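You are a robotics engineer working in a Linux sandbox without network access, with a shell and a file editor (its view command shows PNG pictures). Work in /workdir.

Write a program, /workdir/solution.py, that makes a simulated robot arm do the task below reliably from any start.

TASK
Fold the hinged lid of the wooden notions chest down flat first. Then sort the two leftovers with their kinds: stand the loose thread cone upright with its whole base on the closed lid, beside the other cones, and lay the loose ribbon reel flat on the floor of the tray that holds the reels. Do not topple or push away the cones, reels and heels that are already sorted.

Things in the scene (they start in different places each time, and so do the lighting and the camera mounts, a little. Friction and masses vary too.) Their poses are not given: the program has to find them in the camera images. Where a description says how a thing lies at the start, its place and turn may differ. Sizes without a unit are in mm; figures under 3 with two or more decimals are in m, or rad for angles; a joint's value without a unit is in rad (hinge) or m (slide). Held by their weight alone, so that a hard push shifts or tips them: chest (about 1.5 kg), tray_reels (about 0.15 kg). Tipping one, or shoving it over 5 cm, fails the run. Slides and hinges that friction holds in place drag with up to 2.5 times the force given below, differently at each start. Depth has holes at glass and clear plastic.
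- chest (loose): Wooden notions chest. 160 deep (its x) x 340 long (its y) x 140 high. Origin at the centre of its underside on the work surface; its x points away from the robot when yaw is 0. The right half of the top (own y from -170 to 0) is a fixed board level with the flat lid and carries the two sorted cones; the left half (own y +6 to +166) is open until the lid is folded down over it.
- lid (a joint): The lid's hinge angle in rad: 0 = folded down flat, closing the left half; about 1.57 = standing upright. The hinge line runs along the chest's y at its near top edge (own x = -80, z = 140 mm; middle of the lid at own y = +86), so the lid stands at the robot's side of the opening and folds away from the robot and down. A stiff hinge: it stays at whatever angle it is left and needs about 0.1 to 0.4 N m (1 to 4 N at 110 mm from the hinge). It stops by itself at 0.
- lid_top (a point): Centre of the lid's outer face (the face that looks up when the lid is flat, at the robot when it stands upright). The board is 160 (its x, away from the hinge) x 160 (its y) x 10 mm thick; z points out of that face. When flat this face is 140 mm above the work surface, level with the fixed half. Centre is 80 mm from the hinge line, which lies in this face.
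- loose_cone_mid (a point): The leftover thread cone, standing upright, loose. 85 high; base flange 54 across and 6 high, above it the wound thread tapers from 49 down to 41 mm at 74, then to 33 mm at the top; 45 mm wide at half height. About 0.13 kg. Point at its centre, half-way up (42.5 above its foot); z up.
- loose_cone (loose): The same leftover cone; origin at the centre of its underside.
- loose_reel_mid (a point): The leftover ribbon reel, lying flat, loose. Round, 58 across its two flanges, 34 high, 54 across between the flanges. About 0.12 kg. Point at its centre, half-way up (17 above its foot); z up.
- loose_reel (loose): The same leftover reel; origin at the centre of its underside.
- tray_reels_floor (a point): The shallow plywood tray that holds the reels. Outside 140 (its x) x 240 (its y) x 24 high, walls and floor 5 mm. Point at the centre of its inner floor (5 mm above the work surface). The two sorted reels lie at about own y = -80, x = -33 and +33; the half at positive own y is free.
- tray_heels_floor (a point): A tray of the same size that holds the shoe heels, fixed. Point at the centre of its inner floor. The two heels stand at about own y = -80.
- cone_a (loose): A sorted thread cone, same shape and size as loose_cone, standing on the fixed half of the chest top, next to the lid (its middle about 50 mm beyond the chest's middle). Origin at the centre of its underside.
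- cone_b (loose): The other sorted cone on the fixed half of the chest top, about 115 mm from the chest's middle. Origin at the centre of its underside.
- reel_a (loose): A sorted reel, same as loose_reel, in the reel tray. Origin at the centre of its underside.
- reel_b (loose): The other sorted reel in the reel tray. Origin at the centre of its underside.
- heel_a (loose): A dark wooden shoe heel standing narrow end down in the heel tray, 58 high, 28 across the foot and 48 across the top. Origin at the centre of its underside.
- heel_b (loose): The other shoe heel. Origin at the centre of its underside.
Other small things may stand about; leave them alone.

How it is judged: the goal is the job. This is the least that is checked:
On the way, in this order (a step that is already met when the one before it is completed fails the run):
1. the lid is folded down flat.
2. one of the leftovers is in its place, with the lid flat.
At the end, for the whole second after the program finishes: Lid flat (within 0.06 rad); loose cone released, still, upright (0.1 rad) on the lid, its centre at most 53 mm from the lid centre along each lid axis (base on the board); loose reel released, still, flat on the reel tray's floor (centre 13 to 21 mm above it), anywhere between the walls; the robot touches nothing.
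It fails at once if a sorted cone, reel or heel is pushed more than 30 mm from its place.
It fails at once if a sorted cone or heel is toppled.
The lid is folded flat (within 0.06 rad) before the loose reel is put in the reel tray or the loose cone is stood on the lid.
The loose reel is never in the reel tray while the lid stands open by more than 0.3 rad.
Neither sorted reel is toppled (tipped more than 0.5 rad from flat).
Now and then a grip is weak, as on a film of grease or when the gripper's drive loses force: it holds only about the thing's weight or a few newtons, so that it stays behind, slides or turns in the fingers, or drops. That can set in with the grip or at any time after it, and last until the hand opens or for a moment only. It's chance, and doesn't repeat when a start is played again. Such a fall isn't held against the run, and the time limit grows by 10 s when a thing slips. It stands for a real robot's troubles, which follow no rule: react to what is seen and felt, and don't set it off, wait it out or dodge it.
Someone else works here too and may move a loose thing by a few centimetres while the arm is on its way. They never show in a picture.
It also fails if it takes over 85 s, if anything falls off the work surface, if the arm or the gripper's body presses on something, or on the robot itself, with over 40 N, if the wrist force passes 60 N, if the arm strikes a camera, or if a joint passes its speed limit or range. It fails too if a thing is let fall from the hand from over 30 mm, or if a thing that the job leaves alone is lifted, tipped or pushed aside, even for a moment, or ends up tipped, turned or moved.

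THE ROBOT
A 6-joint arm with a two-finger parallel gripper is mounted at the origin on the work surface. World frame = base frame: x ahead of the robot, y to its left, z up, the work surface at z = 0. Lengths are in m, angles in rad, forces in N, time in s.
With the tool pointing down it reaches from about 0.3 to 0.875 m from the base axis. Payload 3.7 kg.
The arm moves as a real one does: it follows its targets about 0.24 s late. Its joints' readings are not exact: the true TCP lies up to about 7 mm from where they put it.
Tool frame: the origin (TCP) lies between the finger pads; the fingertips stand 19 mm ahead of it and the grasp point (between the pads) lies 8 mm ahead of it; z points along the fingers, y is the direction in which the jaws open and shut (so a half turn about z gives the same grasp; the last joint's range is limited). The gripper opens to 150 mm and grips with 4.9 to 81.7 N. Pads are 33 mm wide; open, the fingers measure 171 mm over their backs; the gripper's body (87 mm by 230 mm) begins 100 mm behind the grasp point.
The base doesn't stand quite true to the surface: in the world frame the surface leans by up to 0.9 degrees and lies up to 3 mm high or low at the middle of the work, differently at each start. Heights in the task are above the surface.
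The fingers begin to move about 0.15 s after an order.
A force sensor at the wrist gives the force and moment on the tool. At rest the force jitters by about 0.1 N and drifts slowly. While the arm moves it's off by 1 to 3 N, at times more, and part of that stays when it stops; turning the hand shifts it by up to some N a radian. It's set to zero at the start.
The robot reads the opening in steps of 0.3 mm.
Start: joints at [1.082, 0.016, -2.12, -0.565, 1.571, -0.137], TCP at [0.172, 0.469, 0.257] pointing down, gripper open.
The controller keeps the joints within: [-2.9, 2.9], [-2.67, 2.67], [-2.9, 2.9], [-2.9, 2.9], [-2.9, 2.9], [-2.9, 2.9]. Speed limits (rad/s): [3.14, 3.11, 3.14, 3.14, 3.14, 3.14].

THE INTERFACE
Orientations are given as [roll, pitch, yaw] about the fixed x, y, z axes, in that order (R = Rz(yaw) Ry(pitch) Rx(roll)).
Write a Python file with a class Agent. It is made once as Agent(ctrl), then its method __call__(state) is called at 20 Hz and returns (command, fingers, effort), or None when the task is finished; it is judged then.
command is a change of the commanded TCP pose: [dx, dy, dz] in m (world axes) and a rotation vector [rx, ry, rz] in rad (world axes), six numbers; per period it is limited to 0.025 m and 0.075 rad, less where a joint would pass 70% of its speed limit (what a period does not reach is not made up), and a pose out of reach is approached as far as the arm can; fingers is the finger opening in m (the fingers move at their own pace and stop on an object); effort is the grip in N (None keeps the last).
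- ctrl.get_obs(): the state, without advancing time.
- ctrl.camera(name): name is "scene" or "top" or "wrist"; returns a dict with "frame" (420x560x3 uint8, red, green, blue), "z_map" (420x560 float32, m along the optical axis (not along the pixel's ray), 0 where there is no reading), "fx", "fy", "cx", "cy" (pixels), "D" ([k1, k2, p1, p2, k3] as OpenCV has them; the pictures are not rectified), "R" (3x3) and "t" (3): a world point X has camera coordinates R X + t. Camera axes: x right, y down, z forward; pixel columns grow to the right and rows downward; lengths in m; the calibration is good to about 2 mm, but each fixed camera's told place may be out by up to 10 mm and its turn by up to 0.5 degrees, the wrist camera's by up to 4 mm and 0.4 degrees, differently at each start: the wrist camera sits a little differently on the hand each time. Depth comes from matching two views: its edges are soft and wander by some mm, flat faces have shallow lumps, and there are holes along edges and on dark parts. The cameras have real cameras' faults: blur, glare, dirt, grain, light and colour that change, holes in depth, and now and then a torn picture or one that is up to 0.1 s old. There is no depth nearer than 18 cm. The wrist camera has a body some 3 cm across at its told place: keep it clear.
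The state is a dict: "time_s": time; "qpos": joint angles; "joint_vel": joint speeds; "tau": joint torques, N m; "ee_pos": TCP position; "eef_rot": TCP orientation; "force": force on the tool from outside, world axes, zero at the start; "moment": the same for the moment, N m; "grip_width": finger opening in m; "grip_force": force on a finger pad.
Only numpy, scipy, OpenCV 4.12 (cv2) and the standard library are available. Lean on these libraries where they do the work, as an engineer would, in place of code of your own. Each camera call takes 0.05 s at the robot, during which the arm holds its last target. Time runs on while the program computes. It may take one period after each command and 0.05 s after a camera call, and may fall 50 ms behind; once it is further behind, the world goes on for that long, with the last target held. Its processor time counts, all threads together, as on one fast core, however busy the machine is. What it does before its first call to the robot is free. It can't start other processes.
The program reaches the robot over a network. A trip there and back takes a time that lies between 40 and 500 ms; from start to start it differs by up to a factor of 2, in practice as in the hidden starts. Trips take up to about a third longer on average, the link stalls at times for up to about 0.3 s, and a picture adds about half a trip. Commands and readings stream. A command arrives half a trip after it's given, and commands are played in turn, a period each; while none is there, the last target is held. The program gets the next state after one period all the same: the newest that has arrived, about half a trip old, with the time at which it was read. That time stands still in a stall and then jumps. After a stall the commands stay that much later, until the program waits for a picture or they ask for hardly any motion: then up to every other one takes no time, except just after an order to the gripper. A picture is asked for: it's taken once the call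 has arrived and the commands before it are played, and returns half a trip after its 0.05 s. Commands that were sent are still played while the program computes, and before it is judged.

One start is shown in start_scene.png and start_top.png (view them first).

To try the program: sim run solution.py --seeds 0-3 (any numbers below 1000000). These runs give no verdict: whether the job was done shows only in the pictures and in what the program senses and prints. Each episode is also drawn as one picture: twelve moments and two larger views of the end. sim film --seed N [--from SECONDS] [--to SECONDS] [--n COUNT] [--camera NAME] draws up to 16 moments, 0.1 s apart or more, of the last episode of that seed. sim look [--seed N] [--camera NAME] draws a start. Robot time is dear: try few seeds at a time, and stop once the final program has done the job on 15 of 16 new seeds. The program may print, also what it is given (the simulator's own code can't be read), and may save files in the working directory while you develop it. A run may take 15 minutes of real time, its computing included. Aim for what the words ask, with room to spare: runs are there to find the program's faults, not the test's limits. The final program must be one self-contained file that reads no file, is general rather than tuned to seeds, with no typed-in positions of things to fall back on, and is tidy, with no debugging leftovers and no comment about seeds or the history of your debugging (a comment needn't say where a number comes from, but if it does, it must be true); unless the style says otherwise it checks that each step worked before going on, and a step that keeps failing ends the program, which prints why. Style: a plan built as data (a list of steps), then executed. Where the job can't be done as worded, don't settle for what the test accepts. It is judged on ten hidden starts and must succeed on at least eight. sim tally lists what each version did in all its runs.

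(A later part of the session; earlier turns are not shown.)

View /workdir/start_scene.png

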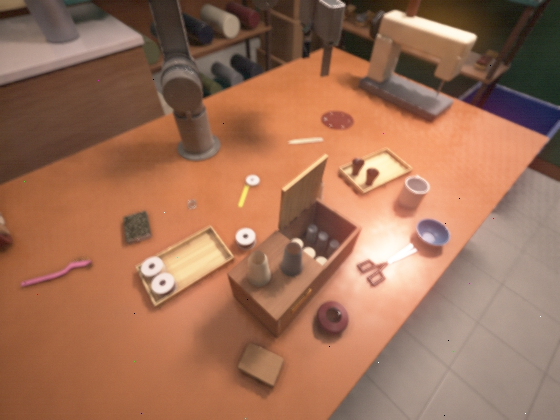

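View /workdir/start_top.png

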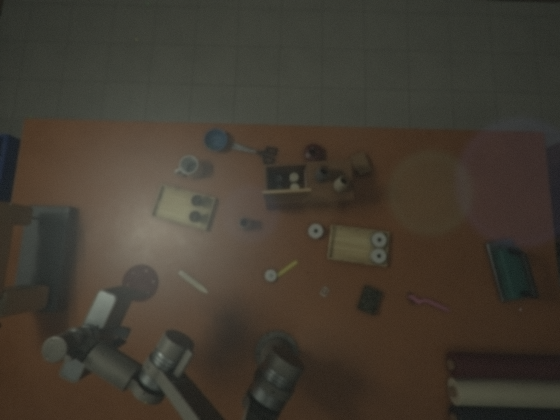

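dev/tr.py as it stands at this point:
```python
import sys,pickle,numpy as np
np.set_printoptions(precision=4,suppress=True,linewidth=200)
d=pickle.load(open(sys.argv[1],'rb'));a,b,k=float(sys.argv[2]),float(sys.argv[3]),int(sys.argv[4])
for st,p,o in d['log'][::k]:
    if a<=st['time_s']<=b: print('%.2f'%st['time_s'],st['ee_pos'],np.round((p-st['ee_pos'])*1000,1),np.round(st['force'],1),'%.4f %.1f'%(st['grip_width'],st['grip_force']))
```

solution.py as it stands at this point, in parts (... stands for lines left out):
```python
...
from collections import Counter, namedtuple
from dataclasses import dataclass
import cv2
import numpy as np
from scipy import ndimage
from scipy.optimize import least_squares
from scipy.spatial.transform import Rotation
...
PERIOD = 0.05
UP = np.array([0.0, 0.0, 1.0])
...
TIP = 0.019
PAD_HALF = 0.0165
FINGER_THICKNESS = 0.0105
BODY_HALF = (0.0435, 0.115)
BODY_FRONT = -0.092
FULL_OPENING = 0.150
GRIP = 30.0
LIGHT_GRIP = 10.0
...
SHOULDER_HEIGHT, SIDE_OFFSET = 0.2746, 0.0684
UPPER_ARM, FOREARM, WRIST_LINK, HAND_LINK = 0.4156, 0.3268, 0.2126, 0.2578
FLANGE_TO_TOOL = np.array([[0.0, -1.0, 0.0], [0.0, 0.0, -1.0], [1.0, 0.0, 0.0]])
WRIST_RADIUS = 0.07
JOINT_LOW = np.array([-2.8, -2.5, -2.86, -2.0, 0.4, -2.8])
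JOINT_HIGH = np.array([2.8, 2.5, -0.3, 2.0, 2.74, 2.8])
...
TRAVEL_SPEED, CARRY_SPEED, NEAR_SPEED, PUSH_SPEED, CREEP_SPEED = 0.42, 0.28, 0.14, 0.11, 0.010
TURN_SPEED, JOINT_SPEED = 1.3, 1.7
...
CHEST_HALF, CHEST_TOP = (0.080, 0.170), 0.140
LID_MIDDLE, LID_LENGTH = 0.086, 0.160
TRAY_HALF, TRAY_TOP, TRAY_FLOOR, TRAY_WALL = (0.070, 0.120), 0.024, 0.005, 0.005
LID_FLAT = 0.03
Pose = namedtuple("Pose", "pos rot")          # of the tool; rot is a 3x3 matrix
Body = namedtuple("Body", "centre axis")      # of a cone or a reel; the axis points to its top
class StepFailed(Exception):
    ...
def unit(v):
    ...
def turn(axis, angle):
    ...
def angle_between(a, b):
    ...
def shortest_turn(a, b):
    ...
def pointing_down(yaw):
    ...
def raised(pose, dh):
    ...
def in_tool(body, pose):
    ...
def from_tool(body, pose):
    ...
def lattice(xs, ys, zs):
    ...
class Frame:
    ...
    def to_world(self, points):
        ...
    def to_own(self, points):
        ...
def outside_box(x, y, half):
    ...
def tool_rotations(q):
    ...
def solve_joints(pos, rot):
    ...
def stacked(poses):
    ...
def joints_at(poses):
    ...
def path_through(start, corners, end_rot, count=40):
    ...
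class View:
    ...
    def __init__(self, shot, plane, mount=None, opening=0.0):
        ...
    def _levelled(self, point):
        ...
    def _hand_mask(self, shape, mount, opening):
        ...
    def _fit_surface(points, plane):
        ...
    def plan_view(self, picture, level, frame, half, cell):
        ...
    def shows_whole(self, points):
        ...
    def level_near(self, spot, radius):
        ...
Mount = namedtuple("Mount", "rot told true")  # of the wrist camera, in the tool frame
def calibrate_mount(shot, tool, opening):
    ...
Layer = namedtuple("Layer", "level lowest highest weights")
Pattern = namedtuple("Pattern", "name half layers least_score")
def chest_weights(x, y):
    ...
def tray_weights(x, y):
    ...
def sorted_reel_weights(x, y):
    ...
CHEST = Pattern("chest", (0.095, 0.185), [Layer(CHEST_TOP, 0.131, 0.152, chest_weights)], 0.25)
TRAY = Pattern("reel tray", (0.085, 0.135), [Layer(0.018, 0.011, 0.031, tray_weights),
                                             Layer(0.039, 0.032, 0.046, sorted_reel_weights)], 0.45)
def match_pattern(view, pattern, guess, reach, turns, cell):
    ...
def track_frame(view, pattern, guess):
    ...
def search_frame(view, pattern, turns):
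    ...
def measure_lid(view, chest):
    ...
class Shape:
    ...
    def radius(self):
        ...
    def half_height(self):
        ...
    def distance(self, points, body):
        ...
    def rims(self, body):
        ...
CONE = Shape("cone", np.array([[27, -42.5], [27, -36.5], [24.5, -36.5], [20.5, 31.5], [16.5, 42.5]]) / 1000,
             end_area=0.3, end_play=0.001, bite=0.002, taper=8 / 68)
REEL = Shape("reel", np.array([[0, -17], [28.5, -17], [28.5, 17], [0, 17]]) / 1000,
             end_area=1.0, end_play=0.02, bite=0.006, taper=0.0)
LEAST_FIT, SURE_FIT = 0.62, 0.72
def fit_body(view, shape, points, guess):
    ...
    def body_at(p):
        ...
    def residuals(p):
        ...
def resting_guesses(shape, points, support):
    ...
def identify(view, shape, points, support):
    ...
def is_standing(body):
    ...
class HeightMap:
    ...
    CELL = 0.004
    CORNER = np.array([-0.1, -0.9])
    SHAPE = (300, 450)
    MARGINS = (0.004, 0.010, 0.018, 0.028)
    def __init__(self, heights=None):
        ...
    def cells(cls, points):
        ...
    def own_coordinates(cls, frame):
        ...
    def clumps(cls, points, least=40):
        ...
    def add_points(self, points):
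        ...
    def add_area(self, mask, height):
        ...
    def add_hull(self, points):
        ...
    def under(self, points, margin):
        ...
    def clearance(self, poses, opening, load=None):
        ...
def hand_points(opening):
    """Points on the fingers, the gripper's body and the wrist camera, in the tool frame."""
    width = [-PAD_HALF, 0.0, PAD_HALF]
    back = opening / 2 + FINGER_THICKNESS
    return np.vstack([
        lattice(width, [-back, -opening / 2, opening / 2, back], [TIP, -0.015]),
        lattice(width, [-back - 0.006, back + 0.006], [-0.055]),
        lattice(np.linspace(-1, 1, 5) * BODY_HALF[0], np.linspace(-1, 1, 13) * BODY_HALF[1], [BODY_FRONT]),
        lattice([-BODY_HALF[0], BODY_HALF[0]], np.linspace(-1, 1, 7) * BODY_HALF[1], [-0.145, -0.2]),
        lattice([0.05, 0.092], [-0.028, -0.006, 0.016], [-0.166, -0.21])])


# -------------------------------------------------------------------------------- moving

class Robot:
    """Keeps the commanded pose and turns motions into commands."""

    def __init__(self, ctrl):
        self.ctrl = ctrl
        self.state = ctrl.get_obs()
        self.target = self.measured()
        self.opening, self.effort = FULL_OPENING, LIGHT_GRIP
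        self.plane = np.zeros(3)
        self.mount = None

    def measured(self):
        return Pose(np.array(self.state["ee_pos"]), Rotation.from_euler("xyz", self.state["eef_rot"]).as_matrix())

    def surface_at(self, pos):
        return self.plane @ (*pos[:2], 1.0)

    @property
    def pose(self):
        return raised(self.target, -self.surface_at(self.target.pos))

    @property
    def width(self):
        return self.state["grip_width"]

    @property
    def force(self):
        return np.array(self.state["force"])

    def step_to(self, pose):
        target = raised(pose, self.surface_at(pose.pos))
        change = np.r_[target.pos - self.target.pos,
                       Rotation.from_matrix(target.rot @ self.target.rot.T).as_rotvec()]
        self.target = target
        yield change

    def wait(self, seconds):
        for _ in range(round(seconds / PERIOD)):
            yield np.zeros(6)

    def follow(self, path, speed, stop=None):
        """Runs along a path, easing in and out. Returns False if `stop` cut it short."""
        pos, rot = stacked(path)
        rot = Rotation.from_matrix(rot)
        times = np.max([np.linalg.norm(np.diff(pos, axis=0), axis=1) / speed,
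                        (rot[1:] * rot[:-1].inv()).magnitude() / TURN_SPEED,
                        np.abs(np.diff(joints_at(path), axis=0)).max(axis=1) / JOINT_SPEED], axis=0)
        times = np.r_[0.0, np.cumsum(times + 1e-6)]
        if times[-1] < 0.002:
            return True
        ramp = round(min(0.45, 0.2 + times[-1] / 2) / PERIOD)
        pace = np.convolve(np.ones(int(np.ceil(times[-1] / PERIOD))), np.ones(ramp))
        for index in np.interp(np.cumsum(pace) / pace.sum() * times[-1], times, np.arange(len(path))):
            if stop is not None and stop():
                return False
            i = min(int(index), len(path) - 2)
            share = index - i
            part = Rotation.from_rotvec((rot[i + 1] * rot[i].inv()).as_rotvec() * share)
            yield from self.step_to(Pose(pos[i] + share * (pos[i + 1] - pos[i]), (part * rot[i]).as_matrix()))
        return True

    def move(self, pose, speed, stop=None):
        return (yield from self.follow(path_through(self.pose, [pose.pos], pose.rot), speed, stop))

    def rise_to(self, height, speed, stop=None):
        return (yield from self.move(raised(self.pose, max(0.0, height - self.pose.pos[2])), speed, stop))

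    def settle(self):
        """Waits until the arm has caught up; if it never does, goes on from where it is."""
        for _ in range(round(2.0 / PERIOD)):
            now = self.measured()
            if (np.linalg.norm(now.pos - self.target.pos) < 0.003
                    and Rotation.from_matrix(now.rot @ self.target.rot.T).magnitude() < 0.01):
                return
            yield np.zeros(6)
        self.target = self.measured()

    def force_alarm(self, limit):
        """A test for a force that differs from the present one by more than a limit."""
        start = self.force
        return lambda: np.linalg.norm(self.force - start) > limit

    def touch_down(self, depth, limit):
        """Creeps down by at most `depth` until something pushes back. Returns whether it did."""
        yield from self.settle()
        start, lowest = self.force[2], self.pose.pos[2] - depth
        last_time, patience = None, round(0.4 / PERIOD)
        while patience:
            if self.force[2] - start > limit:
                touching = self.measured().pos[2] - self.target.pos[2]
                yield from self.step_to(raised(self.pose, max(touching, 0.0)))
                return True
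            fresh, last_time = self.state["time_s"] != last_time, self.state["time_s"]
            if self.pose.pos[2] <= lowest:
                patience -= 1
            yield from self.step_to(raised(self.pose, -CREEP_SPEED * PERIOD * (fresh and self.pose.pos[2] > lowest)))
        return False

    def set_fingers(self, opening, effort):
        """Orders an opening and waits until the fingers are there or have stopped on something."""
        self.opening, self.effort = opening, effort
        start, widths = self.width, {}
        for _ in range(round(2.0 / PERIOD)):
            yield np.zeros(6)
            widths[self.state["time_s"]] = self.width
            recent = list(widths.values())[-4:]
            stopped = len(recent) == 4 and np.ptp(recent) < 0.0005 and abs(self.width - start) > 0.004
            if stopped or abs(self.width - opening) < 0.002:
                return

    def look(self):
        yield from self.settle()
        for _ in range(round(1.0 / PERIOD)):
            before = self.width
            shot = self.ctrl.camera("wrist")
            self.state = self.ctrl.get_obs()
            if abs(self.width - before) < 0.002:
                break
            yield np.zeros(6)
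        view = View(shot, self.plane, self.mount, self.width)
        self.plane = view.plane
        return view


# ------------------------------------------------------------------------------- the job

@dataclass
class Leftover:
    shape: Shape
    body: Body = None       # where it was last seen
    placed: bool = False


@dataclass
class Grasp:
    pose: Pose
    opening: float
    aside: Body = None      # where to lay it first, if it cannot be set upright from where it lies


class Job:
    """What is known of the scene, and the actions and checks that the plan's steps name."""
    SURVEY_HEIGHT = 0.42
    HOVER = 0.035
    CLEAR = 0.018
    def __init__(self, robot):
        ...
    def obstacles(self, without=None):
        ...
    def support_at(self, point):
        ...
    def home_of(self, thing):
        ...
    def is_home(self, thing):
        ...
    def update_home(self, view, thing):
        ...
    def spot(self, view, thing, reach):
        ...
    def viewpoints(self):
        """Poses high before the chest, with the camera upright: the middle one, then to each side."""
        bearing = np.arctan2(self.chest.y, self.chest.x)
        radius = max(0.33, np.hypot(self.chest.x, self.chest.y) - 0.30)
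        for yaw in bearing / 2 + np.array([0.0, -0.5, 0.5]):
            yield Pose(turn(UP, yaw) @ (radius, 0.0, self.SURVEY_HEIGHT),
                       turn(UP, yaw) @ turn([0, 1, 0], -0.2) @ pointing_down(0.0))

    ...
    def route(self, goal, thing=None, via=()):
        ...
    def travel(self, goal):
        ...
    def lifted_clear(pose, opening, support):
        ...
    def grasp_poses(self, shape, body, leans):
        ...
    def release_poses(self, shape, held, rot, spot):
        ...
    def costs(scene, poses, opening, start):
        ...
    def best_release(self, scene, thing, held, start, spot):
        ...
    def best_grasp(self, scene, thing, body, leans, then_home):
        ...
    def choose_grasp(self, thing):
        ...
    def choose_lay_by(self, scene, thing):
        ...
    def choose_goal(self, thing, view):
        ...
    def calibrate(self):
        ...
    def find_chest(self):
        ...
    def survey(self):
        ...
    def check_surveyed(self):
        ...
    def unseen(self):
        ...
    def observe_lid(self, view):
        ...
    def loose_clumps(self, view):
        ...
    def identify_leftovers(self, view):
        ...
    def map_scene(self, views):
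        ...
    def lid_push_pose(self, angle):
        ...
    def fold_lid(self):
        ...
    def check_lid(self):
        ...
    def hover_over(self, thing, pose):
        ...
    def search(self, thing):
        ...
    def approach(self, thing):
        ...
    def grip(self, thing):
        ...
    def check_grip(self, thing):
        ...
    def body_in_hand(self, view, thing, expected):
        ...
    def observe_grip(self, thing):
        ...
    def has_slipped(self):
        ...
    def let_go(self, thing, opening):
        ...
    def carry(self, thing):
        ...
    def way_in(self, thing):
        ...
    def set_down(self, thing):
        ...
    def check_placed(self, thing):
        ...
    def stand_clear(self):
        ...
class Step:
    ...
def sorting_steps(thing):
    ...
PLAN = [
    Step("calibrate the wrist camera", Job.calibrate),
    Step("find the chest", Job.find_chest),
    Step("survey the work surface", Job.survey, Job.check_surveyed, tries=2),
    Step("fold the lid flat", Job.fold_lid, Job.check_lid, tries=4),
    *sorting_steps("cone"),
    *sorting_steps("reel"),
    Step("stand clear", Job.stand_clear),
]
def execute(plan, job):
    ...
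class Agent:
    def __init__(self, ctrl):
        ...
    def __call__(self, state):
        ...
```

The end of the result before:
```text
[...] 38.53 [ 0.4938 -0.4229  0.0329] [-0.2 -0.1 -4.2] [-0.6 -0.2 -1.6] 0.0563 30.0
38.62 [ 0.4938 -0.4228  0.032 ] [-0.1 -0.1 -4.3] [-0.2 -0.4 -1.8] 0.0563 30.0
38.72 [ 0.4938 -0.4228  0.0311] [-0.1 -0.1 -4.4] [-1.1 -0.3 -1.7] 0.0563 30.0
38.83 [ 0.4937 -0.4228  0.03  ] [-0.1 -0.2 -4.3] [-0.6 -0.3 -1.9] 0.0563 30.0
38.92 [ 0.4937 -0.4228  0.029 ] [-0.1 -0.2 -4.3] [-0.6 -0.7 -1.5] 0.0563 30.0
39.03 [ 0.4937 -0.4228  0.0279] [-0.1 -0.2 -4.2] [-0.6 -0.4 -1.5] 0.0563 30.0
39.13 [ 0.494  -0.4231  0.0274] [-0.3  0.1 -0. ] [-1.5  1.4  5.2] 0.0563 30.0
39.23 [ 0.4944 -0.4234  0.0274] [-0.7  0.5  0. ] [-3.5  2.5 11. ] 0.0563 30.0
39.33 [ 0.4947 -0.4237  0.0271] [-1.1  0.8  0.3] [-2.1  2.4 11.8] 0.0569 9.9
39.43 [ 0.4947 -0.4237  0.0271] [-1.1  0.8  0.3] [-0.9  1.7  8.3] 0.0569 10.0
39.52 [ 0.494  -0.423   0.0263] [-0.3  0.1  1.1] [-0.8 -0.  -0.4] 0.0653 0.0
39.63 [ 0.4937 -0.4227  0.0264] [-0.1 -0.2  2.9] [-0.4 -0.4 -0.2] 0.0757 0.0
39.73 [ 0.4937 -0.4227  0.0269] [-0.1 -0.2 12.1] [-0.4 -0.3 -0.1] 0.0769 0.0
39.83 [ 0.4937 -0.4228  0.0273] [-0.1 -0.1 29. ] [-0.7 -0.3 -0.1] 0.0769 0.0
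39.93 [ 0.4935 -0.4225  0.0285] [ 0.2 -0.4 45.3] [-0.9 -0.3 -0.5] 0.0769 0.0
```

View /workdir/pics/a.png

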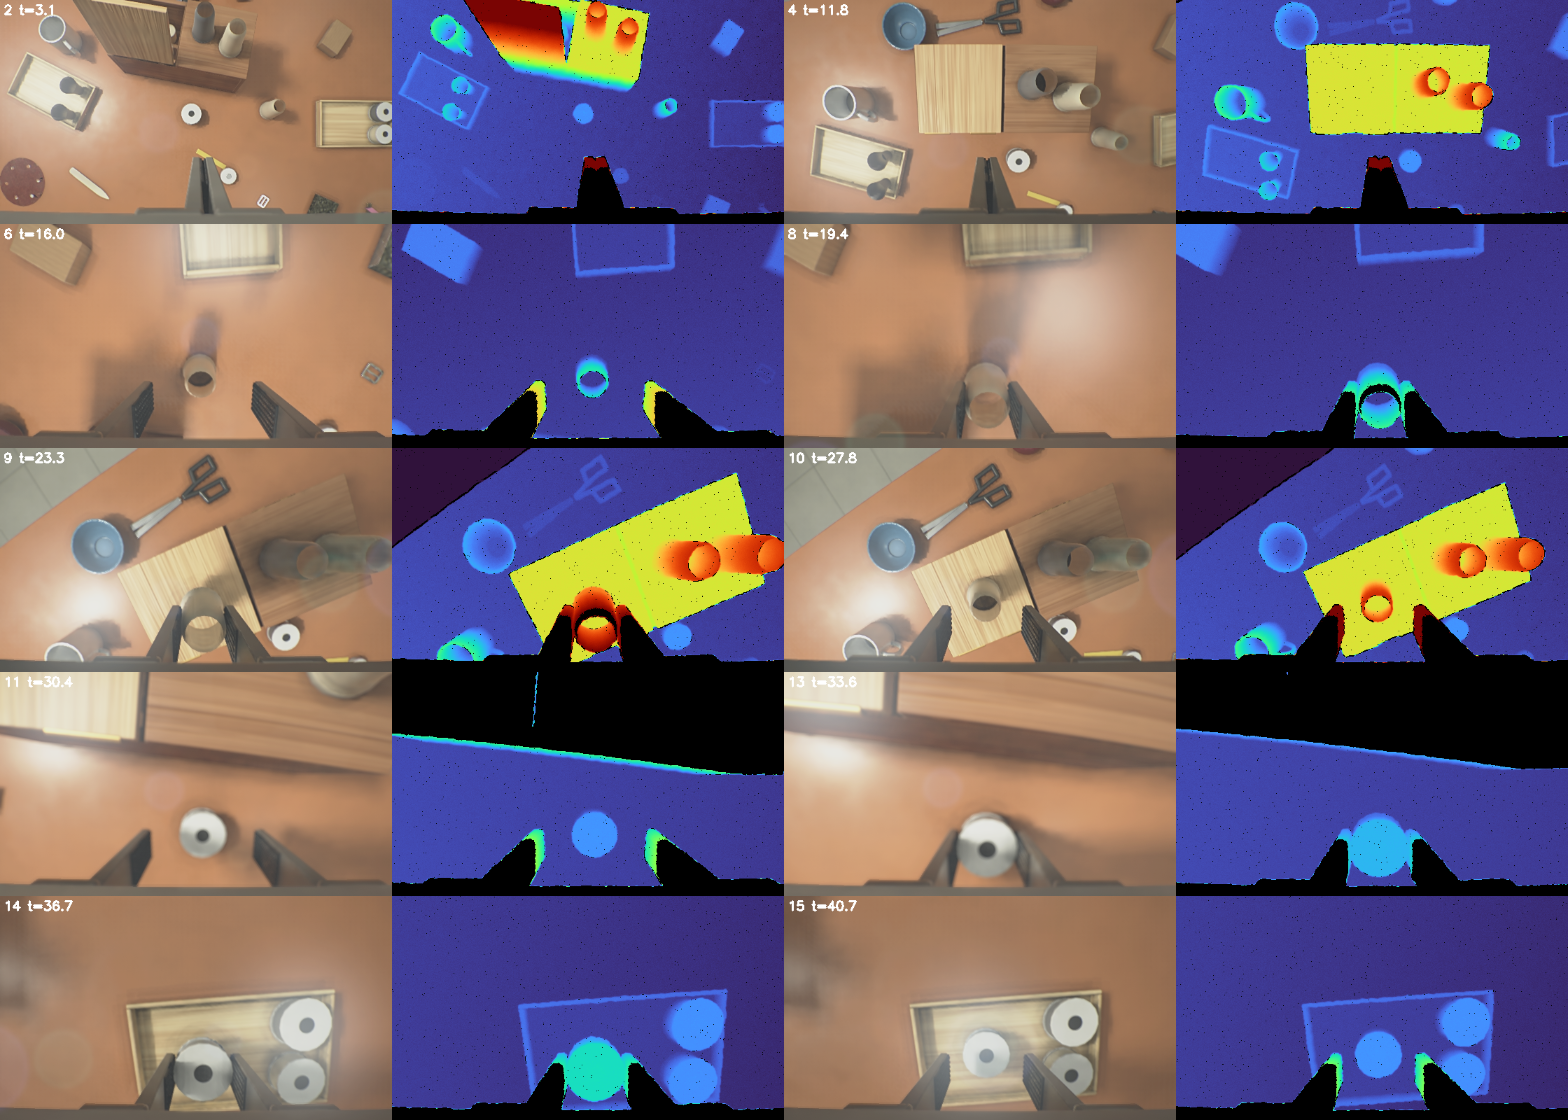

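```bash
cd /workdir; python3 - <<'E'
s=open('solution.py').read()
def rep(a,b):
    global s
    assert s.count(a)==1,a
    s=s.replace(a,b)
rep('''        bearing = np.arctan2(self.chest.y, self.chest.x)
        radius = max(0.33, np.hypot(self.chest.x, self.chest.y) - 0.30)
        for yaw in bearing / 2 + np.array([0.0, -0.5, 0.5]):''','''        radius = max(0.33, self.chest.x - 0.29)
        for yaw in (0.0, -0.5, 0.5):''')
rep("SURVEY_HEIGHT = 0.42","SURVEY_HEIGHT = 0.44")
open('solution.py','w').write(s)
E
sim run dev/w.py --seeds 3-8 > dev/o1.txt; grep -E "^seed|peaks|failed|done|Giving|saved|Error|observe_grip|measure_lid|touch_down False" dev/o1.txt
python3 -c "
import cv2
a=cv2.imread('pics/film_8_2.png');b=cv2.imread('pics/film_2_1.png')
import numpy as np
cv2.imwrite('pics/b.png',np.hstack([cv2.resize(a[900:1030,790:950],None,fx=4,fy=4,interpolation=2),cv2.resize(b[870:1000,850:1010],None,fx=4,fy=4,interpolation=2)]))"
```

View /workdir/pics/b.png

```text
seed 3: ran (49.58 s, 1.3 s of it while the program computed)
  peaks (forces smoothed over 0.04 s; joint_speed as a share of its limit): {'wrist_N': 26.05, 'joint_speed': 0.43}; upsets: ['loose_cone was moved 25 mm at 6.9 s']
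      2.9 measure_lid 1.5353425920524792
      4.6 measure_lid 1.5266358843311636
     11.6 measure_lid -0.0005785555883155997
     19.7 observe_grip [-0.0003  0.      0.0308] [ 0.  0. -1.] w=0.0420 f=11.0
     20.5 touch_down False at [0.5221 0.245  0.0698]
    21.6 s: 'grip the cone' failed: the cone slipped as it was lifted
     25.8 observe_grip [-0.0001  0.0001  0.0174] [ 0.  0. -1.] w=0.0432 f=29.9
     28.5 observe_grip [-0.0002  0.0001  0.0186] [ 0.  0. -1.] w=0.0432 f=29.9
     39.4 observe_grip [ 0.0002 -0.0004  0.0131] [ 0.  0. -1.] w=0.0569 f=30.0
     42.6 observe_grip [-0.0002 -0.0004  0.0131] [ 0.  0. -1.] w=0.0569 f=30.0
    48.2 s: done; the lid is flat and both leftovers are in their places.
    saved /workdir/dev/data/r1663563.pkl
seed 4: ran (38.44 s, 1.1 s of it while the program computed)
  peaks (forces smoothed over 0.04 s; joint_speed as a share of its limit): {'wrist_N': 15.47, 'joint_speed': 0.4}
      3.1 measure_lid 1.434252193776689
      5.0 measure_lid 1.4663916785957596
     11.2 measure_lid -0.0012577402280476292
     16.1 observe_grip [0.0002 0.0004 0.0171] [-0.  0. -1.] w=0.0441 f=29.9
     18.7 observe_grip [0.0002 0.0004 0.0186] [-0.  0. -1.] w=0.0441 f=29.9
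     28.5 observe_grip [-0.0001  0.0003  0.0134] [-0.  0. -1.] w=0.0560 f=30.0
     31.4 observe_grip [-0.0001  0.0002  0.0135] [-0.  0. -1.] w=0.0560 f=30.0
    37.1 s: done; the lid is flat and both leftovers are in their places.
    saved /workdir/dev/data/r1659696.pkl
seed 5: ran (37.64 s, 1.07 s of it while the program computed)
  peaks (forces smoothed over 0.04 s; joint_speed as a share of its limit): {'wrist_N': 18.27, 'joint_speed': 0.42}
      3.3 measure_lid 1.4541426251193212
      5.0 measure_lid 1.4776201235190758
     11.8 measure_lid -0.0006672958987600595
     16.8 observe_grip [0.0001 0.0003 0.0173] [ 0.  0. -1.] w=0.0435 f=29.9
     19.4 observe_grip [0.0001 0.0004 0.0191] [ 0.  0. -1.] w=0.0435 f=29.9
     29.0 observe_grip [-0.0003 -0.0001  0.0137] [ 0.  0. -1.] w=0.0566 f=30.0
     30.9 observe_grip [-0.0005 -0.0001  0.0137] [ 0.  0. -1.] w=0.0566 f=30.0
    36.3 s: done; the lid is flat and both leftovers are in their places.
    saved /workdir/dev/data/r1659960.pkl
seed 6: ran (43.09 s, 1.08 s of it while the program computed)
  peaks (forces smoothed over 0.04 s; joint_speed as a share of its limit): {'wrist_N': 22.71, 'joint_speed': 0.45}
      3.3 measure_lid 1.5720437289879063
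      5.2 measure_lid 1.5288105524479672
     12.4 measure_lid -0.0007651721254044613
     17.8 observe_grip [-0.      0.0002  0.0176] [ 0.  0. -1.] w=0.0432 f=29.9
     21.2 observe_grip [-0.      0.0003  0.0189] [ 0.  0. -1.] w=0.0432 f=29.9
     31.7 observe_grip [0.0003 0.0002 0.0131] [ 0.  0. -1.] w=0.0569 f=30.0
     35.0 observe_grip [ 0.0001 -0.      0.0132] [ 0.  0. -1.] w=0.0569 f=30.0
    41.6 s: done; the lid is flat and both leftovers are in their places.
    saved /workdir/dev/data/r1661138.pkl
seed 7: ran (41.98 s, 1.18 s of it while the program computed)
  peaks (forces smoothed over 0.04 s; joint_speed as a share of its limit): {'wrist_N': 15.59, 'joint_speed': 0.42}
      3.1 measure_lid 1.539940245152367
      4.9 measure_lid 1.5319672720888742
     11.9 measure_lid -0.0013620827250293971
     17.0 observe_grip [0.0007 0.     0.0175] [-0.  0. -1.] w=0.0435 f=29.9
     20.2 observe_grip [0.0006 0.0001 0.0189] [-0.  0. -1.] w=0.0435 f=29.9
     30.7 observe_grip [ 0.0001 -0.0004  0.0137] [ 0.  0. -1.] w=0.0569 f=30.0
     34.7 observe_grip [ 0.0001 -0.0003  0.0138] [ 0.  0. -1.] w=0.0569 f=30.0
    40.6 s: done; the lid is flat and both leftovers are in their places.
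    saved /workdir/dev/data/r1668962.pkl
seed 8: ran (46.57 s, 1.32 s of it while the program computed)
  peaks (forces smoothed over 0.04 s; joint_speed as a share of its limit): {'wrist_N': 23.63, 'joint_speed': 0.37}; upsets: ['loose_cone was moved 16 mm at 13.3 s']
      3.3 measure_lid 1.4579947299456166
      5.1 measure_lid 1.4441043484258769
     12.2 measure_lid -0.002273025816536925
     18.1 observe_grip [-0.0004  0.0002  0.0174] [ 0.  0. -1.] w=0.0432 f=29.9
     21.0 observe_grip [-0.0004  0.0001  0.019 ] [ 0.  0. -1.] w=0.0432 f=29.9
     30.6 observe_grip [0.0001 0.0015 0.0277] [-0.  0. -1.] w=0.0575 f=8.3
     31.3 touch_down False at [ 0.4368 -0.0179  0.0424]
    32.3 s: 'grip the reel' failed: the reel slipped as it was lifted
     36.2 observe_grip [0.0008 0.0005 0.0136] [-0.  0. -1.] w=0.0569 f=30.0
     39.4 observe_grip [0.0007 0.0005 0.0135] [-0.  0. -1.] w=0.0569 f=30.0
    45.2 s: done; the lid is flat and both leftovers are in their places.
    saved /workdir/dev/data/r1671536.pkl
seed 3 drawn, picture: /workdir/pics/film_14_3.png
seed 4 drawn, picture: /workdir/pics/film_14_4.png
seed 5 drawn, picture: /workdir/pics/film_14_5.png
seed 6 drawn, picture: /workdir/pics/film_14_6.png
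seed 7 drawn, picture: /workdir/pics/film_14_7.png
seed 8 drawn, picture: /workdir/pics/film_14_8.png
```

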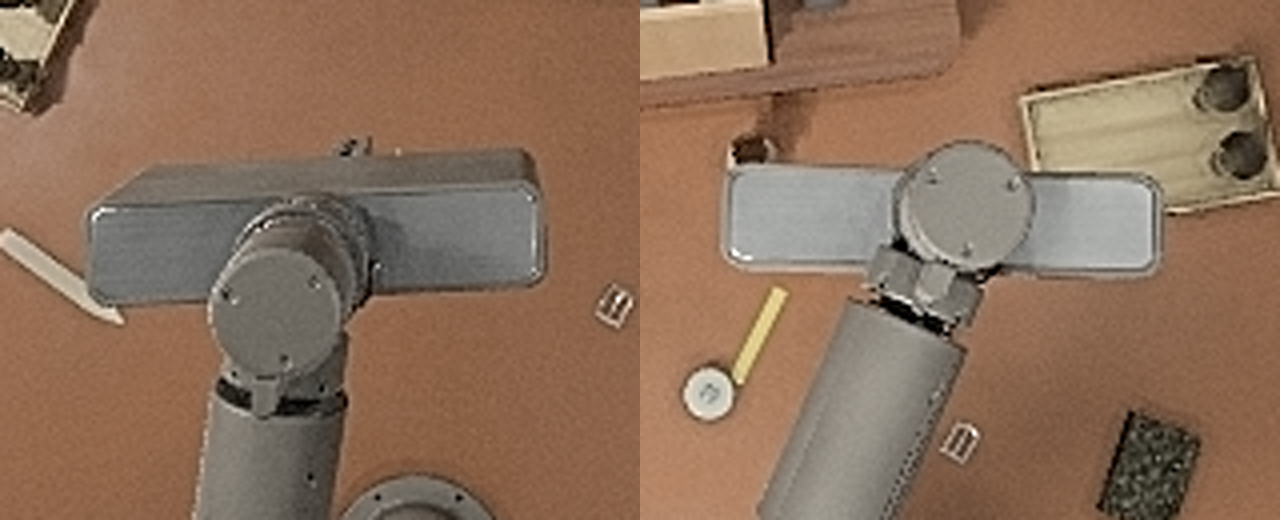

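```bash
cd /workdir/dev; python3 tr.py data/r1663563.pkl 18.2 21.2 2; echo; python3 tr.py data/r1671536.pkl 29 31.8 2; cat > pk.py <<'E'
import sys,pickle,numpy as np
np.set_printoptions(precision=3,suppress=True,linewidth=200)
for f in sys.argv[1:]:
    d=pickle.load(open(f,'rb'));L=d['log'];F=np.array([np.linalg.norm(s['force']) for s,_,_ in L]);t=np.array([s['time_s'] for s,_,_ in L])
    out=[]
    G=F.copy()
    while G.max()>7:
        i=G.argmax();out.append((round(t[i],1),round(F[i]),L[i][0]['ee_pos'][2].round(3)));G[abs(t-t[i])<1]=0
    print(f,[tuple(map(float,o)) for o in sorted(out)])
E
python3 pk.py data/r16[4-7]*.pkl; python3 tr.py data/r1663563.pkl 5.5 10.3 2
```

```text
18.27 [0.5224 0.2452 0.0579] [-0.3 -0.2 -1. ] [-0.2  0.2 -0.1] 0.1040 0.0
18.38 [0.5223 0.2452 0.0576] [-0.2 -0.2 -0.7] [-0.2  0.2 -0. ] 0.1040 0.0
18.46 [0.5223 0.2452 0.0574] [-0.2 -0.2 -0.5] [-0.3  0.1 -0.1] 0.0968 0.0
18.57 [0.5222 0.2451 0.0572] [-0.1 -0.2 -0.4] [-0.3  0.  -0. ] 0.0778 0.0
18.68 [0.5222 0.2451 0.0572] [-0.1 -0.2 -0.3] [-0.3  0.  -0. ] 0.0602 0.0
18.77 [0.5222 0.2451 0.0571] [-0.1 -0.2 -0.3] [-1.   1.1  2.1] 0.0438 6.1
18.88 [0.5222 0.2451 0.0571] [-0.1 -0.2 -0.3] [-0.2 -0.2  0.3] 0.0432 29.9
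18.98 [0.5222 0.2451 0.0572] [-0.1 -0.2  0.7] [-1.1 -0.5  2.5] 0.0435 18.2
19.07 [0.5223 0.2451 0.0572] [-0.2 -0.2  5.7] [-0.6 -0.4  0.9] 0.0438 11.2
19.18 [0.5223 0.2451 0.0572] [-0.1 -0.2 11.7] [-0.7 -0.4  1.1] 0.0438 11.0
19.27 [0.5218 0.245  0.0574] [ 0.3 -0.  14.5] [-0.1  0.3  0.4] 0.0438 11.0
19.38 [0.5212 0.2448 0.0606] [ 0.9  0.2 11.3] [-0.8 -0.7  0.2] 0.0432 11.0
19.48 [0.5217 0.2449 0.0658] [0.4 0.  6.2] [-0.5 -0.4  0.1] 0.0426 11.0
19.57 [0.5223 0.2452 0.0697] [-0.2 -0.2  1.7] [-0.4  0.1  0.9] 0.0423 11.0
19.82 [0.5223 0.2452 0.0718] [-0.2 -0.2 -1.3] [0.2 0.  0.3] 0.0420 11.0
19.91 [0.5222 0.2451 0.0718] [-0.1 -0.2 -2.4] [0.1 0.3 0.4] 0.0420 11.0
20.02 [0.5222 0.2451 0.0718] [-0.1 -0.2 -3.4] [0.3 0.4 0.4] 0.0420 11.0
20.11 [0.5223 0.2452 0.0718] [-0.2 -0.2 -3.3] [-1.4 -0.5  1.8] 0.0420 11.1
20.22 [0.5227 0.2453 0.0711] [-0.6 -0.3 -2.6] [-1.3 -0.2  1.9] 0.0420 11.0
20.32 [0.5227 0.2453 0.0701] [-0.6 -0.3 -1.6] [-0.8  0.3  1.7] 0.0420 11.0
20.41 [0.5227 0.2453 0.0695] [-0.6 -0.3 -1.1] [0.  0.4 2.1] 0.0423 11.0
20.52 [0.5227 0.2453 0.0693] [-0.6 -0.3 -0.8] [0.3 0.5 2.3] 0.0423 11.0
20.62 [0.5226 0.2453 0.0692] [-0.5 -0.3 -0.7] [0.2 0.6 3.3] 0.0423 10.1
20.72 [0.5224 0.2452 0.069 ] [-0.3 -0.2 -0.5] [-1.2 -0.2 -0.7] 0.0444 0.0
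20.82 [0.5218 0.245  0.0683] [ 0.3 -0.   0.2] [-0.4  0.1 -0.1] 0.0587 0.0
20.91 [0.5217 0.2449 0.0681] [0.4 0.  0.3] [-0.3  0.1 -0.4] 0.0745 0.0
21.02 [0.5217 0.2449 0.0681] [0.4 0.  0.3] [-0.5  0.2 -0.5] 0.0936 0.0
21.12 [0.5217 0.245  0.0681] [0.4 0.  2.5] [-0.3  0.  -0.2] 0.1028 0.0

29.20 [ 0.4373 -0.0175  0.0311] [-0.5 -0.4 -1.5] [-0.3  3.2  0. ] 0.1070 0.0
29.30 [ 0.4373 -0.0175  0.0309] [-0.5 -0.4 -1.2] [ 0.3  3.  -0.2] 0.1070 0.0
29.41 [ 0.4372 -0.0174  0.0307] [-0.4 -0.4 -1. ] [0.2 2.9 0. ] 0.1040 0.0
29.49 [ 0.4371 -0.0174  0.0305] [-0.4 -0.4 -0.9] [0.  2.7 0. ] 0.0921 0.0
29.60 [ 0.4371 -0.0174  0.0304] [-0.3 -0.4 -0.8] [ 0.1  2.8 -0.1] 0.0733 0.0
29.70 [ 0.4371 -0.0174  0.0304] [-0.3 -0.4 -0.7] [ 0.7  3.5 -0.4] 0.0569 30.3
29.79 [ 0.4371 -0.0174  0.0304] [-0.3 -0.4 -0.7] [0.2 3.  0.7] 0.0569 30.0
29.91 [ 0.437  -0.0174  0.0303] [-0.3 -0.5  2.4] [ 0.2  3.1 -0.5] 0.0572 13.6
29.98 [ 0.437  -0.0174  0.0303] [-0.3 -0.5  8.5] [0.1 3.  0.7] 0.0575 8.5
30.10 [ 0.437  -0.0174  0.0304] [-0.2 -0.5 13.5] [ 0.6  3.1 -0.8] 0.0575 8.3
30.21 [ 0.436  -0.0172  0.0319] [ 0.7 -0.6 13. ] [ 0.1  2.8 -1. ] 0.0575 8.3
30.30 [ 0.4359 -0.0172  0.0359] [ 0.9 -0.7  9. ] [-1.6  2.6 -0.2] 0.0575 8.3
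30.40 [ 0.4368 -0.0174  0.0411] [-0.  -0.5  3.9] [-0.2  3.  -0.2] 0.0575 8.3
30.66 [ 0.4371 -0.0174  0.0451] [-0.3 -0.4 -1.1] [ 0.5  2.8 -1. ] 0.0575 8.3
30.77 [ 0.4369 -0.0174  0.0451] [-0.1 -0.5 -2.2] [ 0.5  3.  -1.2] 0.0575 8.3
30.88 [ 0.4369 -0.0174  0.0452] [-0.1 -0.5 -2.7] [ 0.2  2.9 -0.8] 0.0575 8.3
30.96 [ 0.437  -0.0174  0.0451] [-0.2 -0.5 -2.7] [-0.7  3.   0.8] 0.0575 8.3
31.07 [ 0.4373 -0.0175  0.0446] [-0.5 -0.4 -2.2] [-0.3  2.5  0.8] 0.0575 8.3
31.17 [ 0.4373 -0.0175  0.0438] [-0.6 -0.4 -1.4] [0.1 2.8 0.6] 0.0575 8.3
31.26 [ 0.4373 -0.0175  0.0435] [-0.6 -0.4 -1. ] [-0.3  2.6  0.6] 0.0575 8.3
31.37 [ 0.4374 -0.0175  0.0433] [-0.6 -0.4 -0.9] [-0.3  2.6  1. ] 0.0575 10.1
31.47 [ 0.4374 -0.0175  0.0433] [-0.6 -0.4 -0.9] [-0.3  2.6  1.2] 0.0575 10.0
31.57 [ 0.4373 -0.0174  0.0432] [-0.5 -0.5 -0.8] [ 0.4  2.9 -0.1] 0.0647 0.0
31.67 [ 0.4371 -0.0174  0.0431] [-0.4 -0.5 -0.7] [ 0.1  3.1 -0.1] 0.0793 0.0
31.77 [ 0.4371 -0.0173  0.0431] [-0.3 -0.5 -0.6] [0.2 2.9 0.1] 0.0983 0.0
data/r1646732.pkl [(9.6, 18.0, 0.154), (36.5, 14.0, 0.033)]
data/r1647340.pkl [(10.0, 19.0, 0.158), (26.0, 8.0, 0.198), (39.3, 14.0, 0.027)]
data/r1659696.pkl [(9.3, 16.0, 0.157), (21.3, 7.0, 0.194), (33.8, 13.0, 0.034)]
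data/r1659960.pkl [(10.0, 19.0, 0.156), (33.4, 15.0, 0.03)]
data/r1661138.pkl [(10.4, 20.0, 0.157), (23.9, 7.0, 0.2), (37.6, 25.0, 0.039)]
data/r1663563.pkl [(6.6, 8.0, 0.287), (9.7, 27.0, 0.156), (31.1, 9.0, 0.198), (45.0, 15.0, 0.033)]
data/r1668962.pkl [(9.8, 16.0, 0.161), (37.3, 10.0, 0.042)]
data/r1671536.pkl [(7.5, 9.0, 0.254), (10.1, 24.0, 0.155), (41.8, 10.0, 0.034)]
5.50 [0.4816 0.0597 0.3148] [  6.   -0.1 -14.6] [-0.2 -0.8 -1.1] 0.0006 0.0
5.61 [0.4817 0.0596 0.3062] [12.6  0.2 -5.9] [ 0.2 -0.7 -0.5] 0.0006 0.0
5.71 [0.4837 0.0596 0.3034] [19.7  0.7 -3.1] [-0.5  0.2  0.8] 0.0006 0.0
5.81 [0.4869 0.0596 0.3017] [27.5  1.3 -1.3] [-0.5 -0.5 -0.4] 0.0006 0.0
5.91 [0.4927 0.0595 0.3012] [32.5  2.  -2.1] [-1.5 -0.2 -0.2] 0.0006 0.0
6.01 [0.5009 0.0597 0.3012] [34.9  2.2 -4.8] [-1.2 -0.8 -1. ] 0.0006 0.0
6.11 [0.5105 0.0603 0.3009] [35.6  2.1 -8. ] [ 0.3 -1.   0.8] 0.0006 0.0
6.20 [0.5198 0.061  0.2999] [ 36.3   2.  -11.3] [-0.6 -1.5  0.2] 0.0006 0.0
6.30 [0.5301 0.0615 0.2981] [ 35.5   2.  -14.6] [-5.  -0.9  5.1] 0.0006 2.3
6.40 [0.5405 0.0621 0.2954] [ 34.3   1.9 -17.9] [-3.1  0.1  4. ] 0.0006 2.3
6.51 [0.5515 0.0626 0.2914] [ 31.9   1.7 -20.5] [-3.9 -1.6  5.7] 0.0006 2.3
6.60 [0.5606 0.0631 0.2872] [ 30.8   1.7 -23.7] [-2.8 -1.   7.3] 0.0006 2.3
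6.70 [0.5701 0.0635 0.282 ] [ 28.7   1.6 -26.4] [-3.   0.2  5.6] 0.0006 2.2
6.81 [0.5798 0.064  0.2754] [ 25.5   1.4 -28.5] [-1.5 -0.8  5.9] 0.0006 2.2
6.91 [0.5883 0.0644 0.2686] [ 22.9   1.3 -30.9] [-0.6 -1.1  6.2] 0.0006 2.2
7.01 [0.5961 0.0648 0.2611] [ 20.    1.2 -33.1] [ 0.3 -1.   6.1] 0.0006 2.2
7.11 [0.6032 0.0652 0.2529] [ 16.9   1.  -35.1] [ 0.9 -0.1  6.1] 0.0006 2.2
7.21 [0.6095 0.0655 0.2441] [ 15.    0.9 -36.2] [ 0.3 -0.3  6.1] 0.0006 2.2
7.31 [0.615  0.0658 0.2348] [ 13.7   0.8 -37. ] [ 0.4 -1.5  5.8] 0.0006 2.2
7.41 [0.6203 0.066  0.2256] [ 11.7   0.8 -38.2] [ 1.4 -0.6  5.5] 0.0006 2.2
7.50 [0.6245 0.0662 0.2172] [  9.4   0.7 -38.7] [ 3.  -0.6  5.8] 0.0006 2.1
7.61 [0.6281 0.0664 0.209 ] [  6.8   0.6 -37.1] [ 1.6 -0.6  6.2] 0.0006 2.1
7.70 [0.6313 0.0665 0.202 ] [  4.    0.5 -34.3] [ 2.5 -1.4  5.7] 0.0006 2.1
7.80 [0.6341 0.0666 0.193 ] [  1.4   0.3 -27.2] [ 2.3 -2.4  5.9] 0.0006 2.1
7.91 [0.6361 0.0667 0.1838] [ -0.5   0.2 -17.9] [ 2.6 -0.6  5.5] 0.0006 2.1
8.00 [0.6369 0.0668 0.1774] [ -1.4   0.2 -11.5] [ 3.2 -0.7  4.9] 0.0006 2.1
8.11 [0.6364 0.0669 0.1715] [-0.9  0.1 -5.7] [ 4.  -0.9  4.9] 0.0006 2.0
8.20 [0.6361 0.0669 0.1689] [-0.6  0.1 -3. ] [ 3.4 -1.1  4. ] 0.0006 2.0
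8.31 [0.6361 0.0669 0.1677] [-0.6  0.  -2.8] [ 3.7 -1.   4.4] 0.0006 2.0
8.41 [0.636  0.067  0.1672] [-0.5  0.  -3.3] [ 4.  -1.5  4.3] 0.0006 2.0
8.51 [0.636  0.067  0.1667] [-0.4 -0.  -3.8] [ 4.1 -1.5  4.4] 0.0006 2.0
8.61 [0.6359 0.067  0.1659] [-0.3 -0.1 -4. ] [ 4.1 -1.3  4.1] 0.0006 2.0
8.71 [0.6357 0.067  0.1649] [-0.2 -0.1 -4. ] [ 4.1 -1.2  4. ] 0.0006 2.0
8.81 [0.6357 0.0671 0.1638] [-0.1 -0.1 -3.9] [ 4.  -1.4  4.3] 0.0006 2.0
8.90 [0.6357 0.0671 0.1629] [-0.1 -0.1 -4. ] [ 4.2 -1.4  4. ] 0.0006 2.0
9.01 [0.6356 0.0671 0.1618] [-0.1 -0.1 -3.9] [ 4.6 -1.2  4. ] 0.0006 2.0
9.11 [0.6356 0.0671 0.1608] [-0.1 -0.1 -3.9] [ 4.4 -0.8  3.9] 0.0006 2.0
9.21 [0.6356 0.0671 0.1597] [-0.1 -0.2 -3.9] [ 4.2 -1.   4.3] 0.0006 2.0
9.31 [0.6356 0.0671 0.1588] [-0.1 -0.2 -3.9] [ 4.  -1.3  4.3] 0.0006 2.0
9.40 [0.6356 0.0671 0.1579] [-0.1 -0.2 -4. ] [ 4.  -1.   4.3] 0.0006 2.1
9.51 [0.6356 0.0671 0.1568] [-0.1 -0.2 -3.9] [ 4.7 -0.9  4.2] 0.0006 2.1
9.61 [0.6357 0.0671 0.1562] [-0.2 -0.2  0. ] [-7.3 -1.7 17.3] 0.0006 8.7
9.70 [0.6357 0.0671 0.1561] [-1.5 -0.3  2.5] [-12.9  -2.4  23.2] 0.0006 11.7
9.81 [0.636  0.0672 0.1561] [-4.7 -0.4  8.4] [-11.1  -2.2  23. ] 0.0006 11.7
9.90 [0.636  0.0672 0.1562] [-7.9 -0.6 14.9] [-1.1 -2.2 13.6] 0.0006 6.7
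10.01 [0.6342 0.0673 0.1564] [-8.2 -0.8 18.9] [ 1.4 -0.8  0.5] 0.0006 0.5
10.11 [0.6306 0.0673 0.1585] [-6.1 -1.2 19.5] [-0.2  0.  -1.2] 0.0006 0.0
10.21 [0.6288 0.0673 0.1651] [-9.9 -2.9 22.4] [ 0.3 -0.5 -0. ] 0.0006 0.0
```

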